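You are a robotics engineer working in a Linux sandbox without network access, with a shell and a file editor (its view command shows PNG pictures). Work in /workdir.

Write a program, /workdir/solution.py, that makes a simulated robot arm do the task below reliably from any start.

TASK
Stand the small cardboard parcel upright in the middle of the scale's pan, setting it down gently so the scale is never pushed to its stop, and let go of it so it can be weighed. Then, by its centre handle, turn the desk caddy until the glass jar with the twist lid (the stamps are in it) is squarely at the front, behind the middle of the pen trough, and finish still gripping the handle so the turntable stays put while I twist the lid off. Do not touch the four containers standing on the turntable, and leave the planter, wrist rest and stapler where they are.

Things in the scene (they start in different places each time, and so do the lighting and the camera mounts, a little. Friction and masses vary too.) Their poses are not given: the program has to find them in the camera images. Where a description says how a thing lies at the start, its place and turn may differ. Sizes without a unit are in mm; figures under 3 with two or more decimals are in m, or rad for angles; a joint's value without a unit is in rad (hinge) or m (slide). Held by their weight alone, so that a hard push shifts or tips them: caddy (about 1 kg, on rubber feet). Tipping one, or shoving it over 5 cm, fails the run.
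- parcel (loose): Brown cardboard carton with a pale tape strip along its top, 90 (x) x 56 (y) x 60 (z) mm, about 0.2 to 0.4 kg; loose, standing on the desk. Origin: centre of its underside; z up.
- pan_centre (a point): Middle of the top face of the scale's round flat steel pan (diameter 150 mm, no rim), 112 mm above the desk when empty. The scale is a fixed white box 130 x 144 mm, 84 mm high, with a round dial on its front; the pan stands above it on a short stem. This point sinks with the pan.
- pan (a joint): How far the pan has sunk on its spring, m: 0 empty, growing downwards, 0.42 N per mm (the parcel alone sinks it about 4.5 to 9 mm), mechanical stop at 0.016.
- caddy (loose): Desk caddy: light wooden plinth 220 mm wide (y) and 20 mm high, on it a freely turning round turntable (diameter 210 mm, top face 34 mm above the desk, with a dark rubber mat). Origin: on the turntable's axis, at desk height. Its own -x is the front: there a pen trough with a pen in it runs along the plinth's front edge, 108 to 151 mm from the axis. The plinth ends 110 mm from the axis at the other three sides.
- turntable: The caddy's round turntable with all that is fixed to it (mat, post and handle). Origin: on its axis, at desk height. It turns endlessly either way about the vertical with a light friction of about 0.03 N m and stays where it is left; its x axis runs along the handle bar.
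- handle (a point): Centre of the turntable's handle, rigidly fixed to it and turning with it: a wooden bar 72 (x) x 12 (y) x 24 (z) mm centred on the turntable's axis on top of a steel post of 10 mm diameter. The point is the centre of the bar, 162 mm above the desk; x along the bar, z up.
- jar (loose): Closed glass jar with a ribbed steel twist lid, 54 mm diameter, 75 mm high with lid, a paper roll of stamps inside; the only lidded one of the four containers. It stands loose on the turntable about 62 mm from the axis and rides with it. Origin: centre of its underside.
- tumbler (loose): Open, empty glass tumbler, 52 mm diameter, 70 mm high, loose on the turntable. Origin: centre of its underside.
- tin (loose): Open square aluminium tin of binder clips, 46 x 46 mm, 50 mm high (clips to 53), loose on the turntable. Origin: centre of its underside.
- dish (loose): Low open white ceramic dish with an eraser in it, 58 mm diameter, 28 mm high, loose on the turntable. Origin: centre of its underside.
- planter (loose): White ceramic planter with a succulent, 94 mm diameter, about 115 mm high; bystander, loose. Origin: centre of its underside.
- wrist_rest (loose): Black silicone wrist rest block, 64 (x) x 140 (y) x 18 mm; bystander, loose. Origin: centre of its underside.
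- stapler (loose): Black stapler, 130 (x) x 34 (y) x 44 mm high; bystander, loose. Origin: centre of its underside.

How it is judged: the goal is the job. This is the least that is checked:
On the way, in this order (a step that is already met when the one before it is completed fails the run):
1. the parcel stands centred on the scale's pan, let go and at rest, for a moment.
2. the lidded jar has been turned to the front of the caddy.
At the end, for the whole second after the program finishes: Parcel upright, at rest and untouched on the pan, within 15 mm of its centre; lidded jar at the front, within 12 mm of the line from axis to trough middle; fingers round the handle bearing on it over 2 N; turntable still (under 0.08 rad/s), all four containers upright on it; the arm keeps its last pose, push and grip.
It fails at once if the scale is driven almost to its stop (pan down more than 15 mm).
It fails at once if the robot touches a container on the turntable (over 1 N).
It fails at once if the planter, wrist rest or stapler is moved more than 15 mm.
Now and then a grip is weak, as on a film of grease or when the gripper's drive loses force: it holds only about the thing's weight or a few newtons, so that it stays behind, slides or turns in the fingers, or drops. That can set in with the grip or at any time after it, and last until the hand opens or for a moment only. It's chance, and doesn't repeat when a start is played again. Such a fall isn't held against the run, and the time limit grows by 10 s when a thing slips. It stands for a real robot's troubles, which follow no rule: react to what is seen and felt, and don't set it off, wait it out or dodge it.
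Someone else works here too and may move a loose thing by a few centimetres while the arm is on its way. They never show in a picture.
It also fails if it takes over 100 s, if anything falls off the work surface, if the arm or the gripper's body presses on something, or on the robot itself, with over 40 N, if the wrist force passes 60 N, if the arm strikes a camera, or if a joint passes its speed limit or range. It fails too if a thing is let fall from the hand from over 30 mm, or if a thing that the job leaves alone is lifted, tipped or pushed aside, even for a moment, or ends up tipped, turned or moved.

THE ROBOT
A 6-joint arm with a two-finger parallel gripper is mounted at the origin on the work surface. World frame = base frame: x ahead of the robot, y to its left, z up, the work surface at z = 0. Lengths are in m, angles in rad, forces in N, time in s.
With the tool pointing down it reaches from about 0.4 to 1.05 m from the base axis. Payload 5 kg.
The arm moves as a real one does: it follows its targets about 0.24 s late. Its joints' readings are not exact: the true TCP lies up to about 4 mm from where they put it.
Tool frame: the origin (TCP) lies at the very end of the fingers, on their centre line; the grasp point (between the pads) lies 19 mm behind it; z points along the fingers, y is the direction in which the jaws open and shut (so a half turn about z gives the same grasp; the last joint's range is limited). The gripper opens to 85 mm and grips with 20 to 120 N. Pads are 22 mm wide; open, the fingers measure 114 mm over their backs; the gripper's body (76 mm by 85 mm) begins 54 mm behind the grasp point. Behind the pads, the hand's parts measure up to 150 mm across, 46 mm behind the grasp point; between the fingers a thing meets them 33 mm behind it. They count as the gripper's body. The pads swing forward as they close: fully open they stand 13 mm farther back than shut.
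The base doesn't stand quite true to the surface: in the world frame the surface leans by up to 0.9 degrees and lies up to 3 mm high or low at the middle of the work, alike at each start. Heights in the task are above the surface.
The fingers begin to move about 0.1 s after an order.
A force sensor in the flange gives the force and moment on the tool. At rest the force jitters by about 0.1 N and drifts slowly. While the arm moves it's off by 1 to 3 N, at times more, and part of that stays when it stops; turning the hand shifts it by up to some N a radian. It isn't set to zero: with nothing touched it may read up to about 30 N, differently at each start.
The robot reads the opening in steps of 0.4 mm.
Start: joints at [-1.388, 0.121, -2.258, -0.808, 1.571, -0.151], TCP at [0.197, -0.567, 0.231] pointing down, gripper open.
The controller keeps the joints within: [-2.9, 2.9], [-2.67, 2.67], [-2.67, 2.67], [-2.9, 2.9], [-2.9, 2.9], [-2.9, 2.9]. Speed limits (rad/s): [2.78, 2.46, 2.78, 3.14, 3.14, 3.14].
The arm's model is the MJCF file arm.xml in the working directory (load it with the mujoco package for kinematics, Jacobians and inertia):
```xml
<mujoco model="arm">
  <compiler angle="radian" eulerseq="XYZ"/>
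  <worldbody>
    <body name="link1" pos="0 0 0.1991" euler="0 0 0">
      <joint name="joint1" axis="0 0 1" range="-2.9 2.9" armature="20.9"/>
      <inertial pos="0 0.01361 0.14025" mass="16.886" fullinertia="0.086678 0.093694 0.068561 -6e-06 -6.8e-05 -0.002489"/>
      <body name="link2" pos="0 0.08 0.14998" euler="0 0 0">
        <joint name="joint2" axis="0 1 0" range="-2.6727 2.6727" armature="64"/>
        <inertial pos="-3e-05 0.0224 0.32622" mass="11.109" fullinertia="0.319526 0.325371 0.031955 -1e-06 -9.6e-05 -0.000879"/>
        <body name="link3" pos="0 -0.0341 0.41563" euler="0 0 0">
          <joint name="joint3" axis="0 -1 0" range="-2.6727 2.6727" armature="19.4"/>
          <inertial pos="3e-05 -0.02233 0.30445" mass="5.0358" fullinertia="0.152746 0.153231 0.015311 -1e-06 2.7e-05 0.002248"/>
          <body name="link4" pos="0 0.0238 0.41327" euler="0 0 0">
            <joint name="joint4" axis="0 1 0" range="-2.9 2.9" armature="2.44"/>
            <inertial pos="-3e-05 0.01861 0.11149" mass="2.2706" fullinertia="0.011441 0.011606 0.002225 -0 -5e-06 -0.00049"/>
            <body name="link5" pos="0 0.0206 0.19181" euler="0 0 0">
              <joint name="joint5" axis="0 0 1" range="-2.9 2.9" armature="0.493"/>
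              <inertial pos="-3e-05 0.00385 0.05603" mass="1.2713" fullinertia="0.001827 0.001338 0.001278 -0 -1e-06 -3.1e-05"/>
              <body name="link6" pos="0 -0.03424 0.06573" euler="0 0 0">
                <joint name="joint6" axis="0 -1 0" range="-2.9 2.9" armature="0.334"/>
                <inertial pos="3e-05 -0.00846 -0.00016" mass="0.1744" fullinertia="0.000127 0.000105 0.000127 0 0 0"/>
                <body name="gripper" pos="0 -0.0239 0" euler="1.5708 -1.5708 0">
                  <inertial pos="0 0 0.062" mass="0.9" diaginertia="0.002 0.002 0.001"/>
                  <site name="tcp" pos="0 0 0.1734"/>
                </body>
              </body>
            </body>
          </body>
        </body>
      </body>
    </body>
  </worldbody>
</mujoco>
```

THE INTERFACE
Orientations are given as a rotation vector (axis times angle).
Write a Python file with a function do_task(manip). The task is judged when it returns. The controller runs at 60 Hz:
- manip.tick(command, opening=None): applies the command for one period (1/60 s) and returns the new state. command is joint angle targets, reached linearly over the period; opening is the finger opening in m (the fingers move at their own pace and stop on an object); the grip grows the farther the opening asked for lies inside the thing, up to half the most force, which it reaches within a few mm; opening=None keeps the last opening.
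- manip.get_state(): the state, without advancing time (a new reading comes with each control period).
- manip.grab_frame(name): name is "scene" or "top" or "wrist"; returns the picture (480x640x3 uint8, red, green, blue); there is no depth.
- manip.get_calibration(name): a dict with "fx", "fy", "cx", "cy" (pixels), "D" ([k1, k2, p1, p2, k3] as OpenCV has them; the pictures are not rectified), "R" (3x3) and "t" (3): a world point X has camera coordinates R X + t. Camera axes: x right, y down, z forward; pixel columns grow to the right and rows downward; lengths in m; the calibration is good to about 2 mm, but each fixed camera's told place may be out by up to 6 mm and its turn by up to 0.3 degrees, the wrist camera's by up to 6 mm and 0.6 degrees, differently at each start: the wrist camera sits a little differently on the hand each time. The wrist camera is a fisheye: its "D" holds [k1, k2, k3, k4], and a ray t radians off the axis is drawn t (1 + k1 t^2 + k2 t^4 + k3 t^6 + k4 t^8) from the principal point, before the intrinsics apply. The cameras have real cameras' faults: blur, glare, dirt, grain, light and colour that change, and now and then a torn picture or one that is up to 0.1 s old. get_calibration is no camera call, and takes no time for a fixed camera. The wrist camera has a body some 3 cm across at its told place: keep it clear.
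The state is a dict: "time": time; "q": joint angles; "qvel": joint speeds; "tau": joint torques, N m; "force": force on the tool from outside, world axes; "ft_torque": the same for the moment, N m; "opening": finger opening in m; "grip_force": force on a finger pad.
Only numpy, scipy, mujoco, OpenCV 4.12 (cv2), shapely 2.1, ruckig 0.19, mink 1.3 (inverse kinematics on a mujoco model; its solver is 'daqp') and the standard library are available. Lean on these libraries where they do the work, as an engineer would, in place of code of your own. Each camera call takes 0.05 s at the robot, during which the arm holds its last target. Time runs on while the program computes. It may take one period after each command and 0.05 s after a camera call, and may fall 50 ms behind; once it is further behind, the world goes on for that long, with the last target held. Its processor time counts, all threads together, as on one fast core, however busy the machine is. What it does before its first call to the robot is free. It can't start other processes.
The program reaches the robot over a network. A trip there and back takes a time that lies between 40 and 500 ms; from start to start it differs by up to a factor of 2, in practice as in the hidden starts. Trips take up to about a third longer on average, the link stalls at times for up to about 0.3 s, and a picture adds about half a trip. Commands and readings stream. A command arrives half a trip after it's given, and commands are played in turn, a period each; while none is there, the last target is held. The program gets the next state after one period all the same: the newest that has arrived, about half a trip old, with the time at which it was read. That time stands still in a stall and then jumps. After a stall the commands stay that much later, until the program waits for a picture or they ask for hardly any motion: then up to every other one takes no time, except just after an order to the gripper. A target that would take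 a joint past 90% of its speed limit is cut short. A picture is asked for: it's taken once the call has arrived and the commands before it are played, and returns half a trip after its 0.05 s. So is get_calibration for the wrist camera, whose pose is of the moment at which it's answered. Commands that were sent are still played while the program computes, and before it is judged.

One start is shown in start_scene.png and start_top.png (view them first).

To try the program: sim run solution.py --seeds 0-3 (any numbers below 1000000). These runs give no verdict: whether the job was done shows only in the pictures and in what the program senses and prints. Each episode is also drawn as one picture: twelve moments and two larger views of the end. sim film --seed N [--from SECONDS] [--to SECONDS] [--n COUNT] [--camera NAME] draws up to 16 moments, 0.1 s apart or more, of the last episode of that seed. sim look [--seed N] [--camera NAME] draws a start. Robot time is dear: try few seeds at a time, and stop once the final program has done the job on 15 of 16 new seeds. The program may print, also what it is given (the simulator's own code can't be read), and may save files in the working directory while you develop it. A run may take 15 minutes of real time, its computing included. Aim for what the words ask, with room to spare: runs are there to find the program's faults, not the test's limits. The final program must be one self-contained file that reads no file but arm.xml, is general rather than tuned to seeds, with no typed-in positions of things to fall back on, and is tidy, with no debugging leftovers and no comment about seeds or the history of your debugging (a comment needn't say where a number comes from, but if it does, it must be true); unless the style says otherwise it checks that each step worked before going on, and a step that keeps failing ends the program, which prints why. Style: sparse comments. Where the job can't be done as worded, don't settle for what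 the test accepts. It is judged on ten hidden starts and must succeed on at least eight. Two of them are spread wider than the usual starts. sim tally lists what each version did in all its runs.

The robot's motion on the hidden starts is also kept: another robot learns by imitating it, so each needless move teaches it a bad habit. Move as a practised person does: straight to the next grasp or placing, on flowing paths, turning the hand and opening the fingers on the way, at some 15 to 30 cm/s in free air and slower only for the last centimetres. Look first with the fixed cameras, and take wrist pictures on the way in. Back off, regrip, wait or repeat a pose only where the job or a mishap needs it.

View /workdir/start_scene.png

View /workdir/start_top.png

```bash
cd /workdir; ls -la; cat arm.xml | head -5; sim --help; sim run --help; sim look --help; sim film --help; nproc; python -V
```

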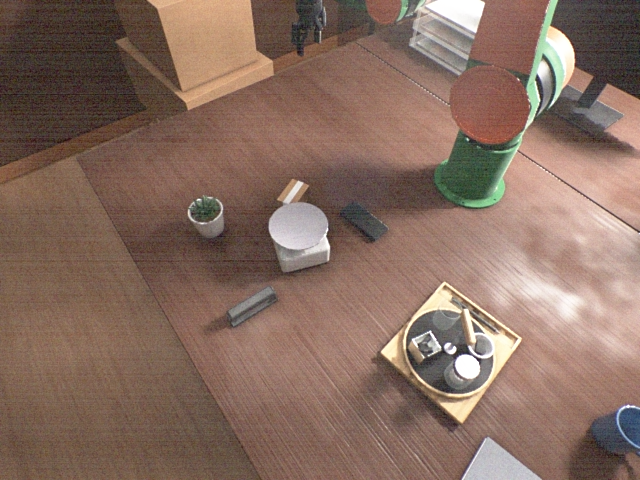

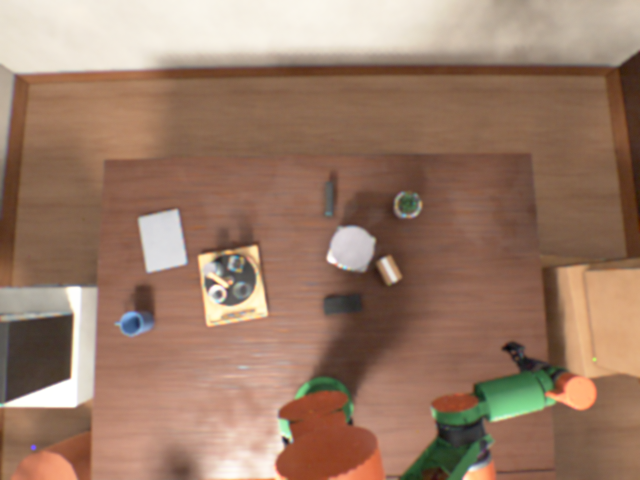

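```text
total 888
drwxr-xr-x  3 agent agent   4096 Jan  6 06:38 .
drwxr-xr-x 23 root  root    4096 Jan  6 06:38 ..
-rw-r--r--  1 agent agent   2095 Jan  1  1970 arm.xml
drwxr-xr-x  2 agent agent   4096 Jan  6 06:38 pics
-rw-r--r--  1 agent agent 567090 Jan  1  1970 start_scene.png
-rw-r--r--  1 agent agent 321217 Jan  1  1970 start_top.png
<mujoco model="arm">
  <compiler angle="radian" eulerseq="XYZ"/>
  <worldbody>
    <body name="link1" pos="0 0 0.1991" euler="0 0 0">
      <joint name="joint1" axis="0 0 1" range="-2.9 2.9" armature="20.9"/>
usage: sim [-h] {run,look,film,tally} ...

positional arguments:
  {run,look,film,tally}

options:
  -h, --help            show this help message and exit
usage: sim run [-h] [--seeds SEEDS] [--film] program

positional arguments:
  program

options:
  -h, --help     show this help message and exit
  --seeds SEEDS
  --film
usage: sim look [-h] [--seed SEED] [--camera CAMERA]

options:
  -h, --help       show this help message and exit
  --seed SEED
  --camera CAMERA
usage: sim film [-h] [--seed SEED] [--from START] [--to STOP] [--n N]
                [--camera CAMERA]

options:
  -h, --help       show this help message and exit
  --seed SEED
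  --from START
  --to STOP
  --n N
  --camera CAMERA
4
Python 3.13.15
```

```bash
cd /workdir; mkdir -p dev data; cat > dev/cap.py <<'E'
import numpy as np, pickle, time, os
def do_task(m):
    d={}
    s=m.get_state(); print(s)
    for n in ("scene","top","wrist"):
        t=m.get_state()["time"]
        d[n]=m.grab_frame(n); t1=m.get_state()["time"]; d[n+"_cal"]=m.get_calibration(n)
        print(n,t,t1,m.get_state()["time"])
    d["state"]=m.get_state()
    print({k:v for k,v in d.items() if k.endswith("cal")})
    pickle.dump(d,open("data/cap_%d.pkl"%int(time.time()*1000),"wb"))
E
sim run dev/cap.py --seeds 0-1; ls data pics; sim look --seed 2; sim look --seed 2 --camera wrist
```

```text
seed 0: ran (2.86 s)
  peaks (forces smoothed over 0.04 s; joint_speed as a share of its limit): {'wrist_N': 0.03, 'joint_speed': 0.0}
  printed:
    {'time': 0.0, 'q': array([-1.38811766,  0.12125678, -2.25805348, -0.80799604,  1.5708001 ,
           -0.15115485]), 'qvel': array([ 4.75887014e-04, -3.33918048e-04, -1.09484042e-03, -7.34032594e-04,
           -9.44667438e-04,  3.38921075e-05]), 'tau': array([-3.23584816e-01, -5.18530502e+01,  3.98506534e+01, -8.36671298e+00,
           -3.37243234e-03,  3.39208161e-03]), 'force': array([  6.16070472,  11.69216265, -19.57488535]), 'ft_torque': array([ 0.38988662, -0.02062115,  0.11195423]), 'grip_force': 0.0, 'opening': 0.08533}
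    scene 0.0 0.2667 0.2667
    top 0.2667 0.7167 0.7167
    wrist 0.7167 1.1333 1.4167
    {'scene_cal': {'fx': 393.61, 'fy': 393.09, 'cx': 317.26, 'cy': 241.02, 'D': array([-0.04968,  0.05976, -0.0006 ,  0.00123, -0.02101]), 'R': array([[-0.77602315,  0.63059904,  0.01152959],
           [ 0.52805149,  0.65960609, -0.5348658 ],
           [-0.34489085, -0.40898003, -0.84485836]]), 't': array([ 0.44517549, -0.21039611,  1.23872336])}, 'top_cal': {'fx': 334.0, 'fy': 334.0, 'cx': 330.64285714285717, 'cy': 248.07142857142858, 'D': array([-0.0295,  0.    ,  0.    ,  0.    ,  0.    ]), 'R': array([[-0.00733192, -0.99994546, -0.00743758],
           [-0.9934534 ,  0.00813187, -0.11394832],
           [ 0.11400259,  0.00655343, -0.99345884]]), 't': array([-0.04341892,  0.57381641,  1.19225235])}, 'wrist_cal': {'fx': 247.14000000000001, 'fy': 247.24400000000003, 'cx': 317.41999999999996, 'cy': 241.988, 'D': array([-0.0218 ,  0.00162, -0.00095, -0.00025]), 'R': array([[-9.44719195e-01, -3.27879432e-01,  8.48427198e-04],
           [-3.10385915e-01,  8.95143068e-01,  3.19967922e-01],
           [-1.05670364e-01,  3.02016498e-01, -9.47427997e-01]]), 't': array([0.01764704, 0.52638461, 0.5712101 ])}}
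seed 1: ran (2.76 s, 0.05 s of it while the program computed)
  peaks (forces smoothed over 0.04 s; joint_speed as a share of its limit): {'wrist_N': 0.03, 'joint_speed': 0.0}
  printed:
    {'time': 0.0, 'q': array([-1.3880921 ,  0.1212802 , -2.25808912, -0.80802147,  1.57080732,
           -0.15108726]), 'qvel': array([-0.00025354,  0.00018028, -0.00093927, -0.00033893,  0.00108511,
            0.00095427]), 'tau': array([-3.21722583e-01, -5.18643111e+01,  3.98549037e+01, -8.36543767e+00,
            6.11709699e-03,  7.95404527e-03]), 'force': array([  1.70007127, -11.25250934,  -5.05050969]), 'ft_torque': array([0.04204008, 0.0052164 , 0.02511459]), 'grip_force': 0.0, 'opening': 0.08533}
    scene 0.0 0.3083 0.3083
    top 0.3083 0.7333 0.7333
    wrist 0.7333 1.1417 1.3583
    {'scene_cal': {'fx': 393.61, 'fy': 393.09, 'cx': 317.26, 'cy': 241.02, 'D': array([-0.04968,  0.05976, -0.0006 ,  0.00123, -0.02101]), 'R': array([[-0.74767965,  0.66399796,  0.00904744],
           [ 0.55815128,  0.63575835, -0.53317771],
           [-0.3597809 , -0.39359628, -0.84595489]]), 't': array([ 0.42673941, -0.23866065,  1.20741886])}, 'top_cal': {'fx': 334.0, 'fy': 334.0, 'cx': 330.64285714285717, 'cy': 248.07142857142858, 'D': array([-0.0295,  0.    ,  0.    ,  0.    ,  0.    ]), 'R': array([[-0.02003469, -0.99971962, -0.01262093],
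           [-0.99216942,  0.02143677, -0.12304591],
           [ 0.12328197,  0.01005691, -0.99232072]]), 't': array([-0.02113258,  0.57032566,  1.21001303])}, 'wrist_cal': {'fx': 247.14000000000001, 'fy': 247.24400000000003, 'cx': 317.41999999999996, 'cy': 241.988, 'D': array([-0.0218 ,  0.00162, -0.00095, -0.00025]), 'R': array([[-9.44719192e-01, -3.27879443e-01,  8.48442413e-04],
           [-3.10385921e-01,  8.95143068e-01,  3.19967917e-01],
           [-1.05670380e-01,  3.02016487e-01, -9.47427999e-01]]), 't': array([0.01765394, 0.5263849 , 0.57121186])}}
2 run
data:
cap_1799217550520.pkl
cap_1799217551193.pkl

pics:
picture: /workdir/pics/look_1.png
picture: /workdir/pics/look_2.png
```

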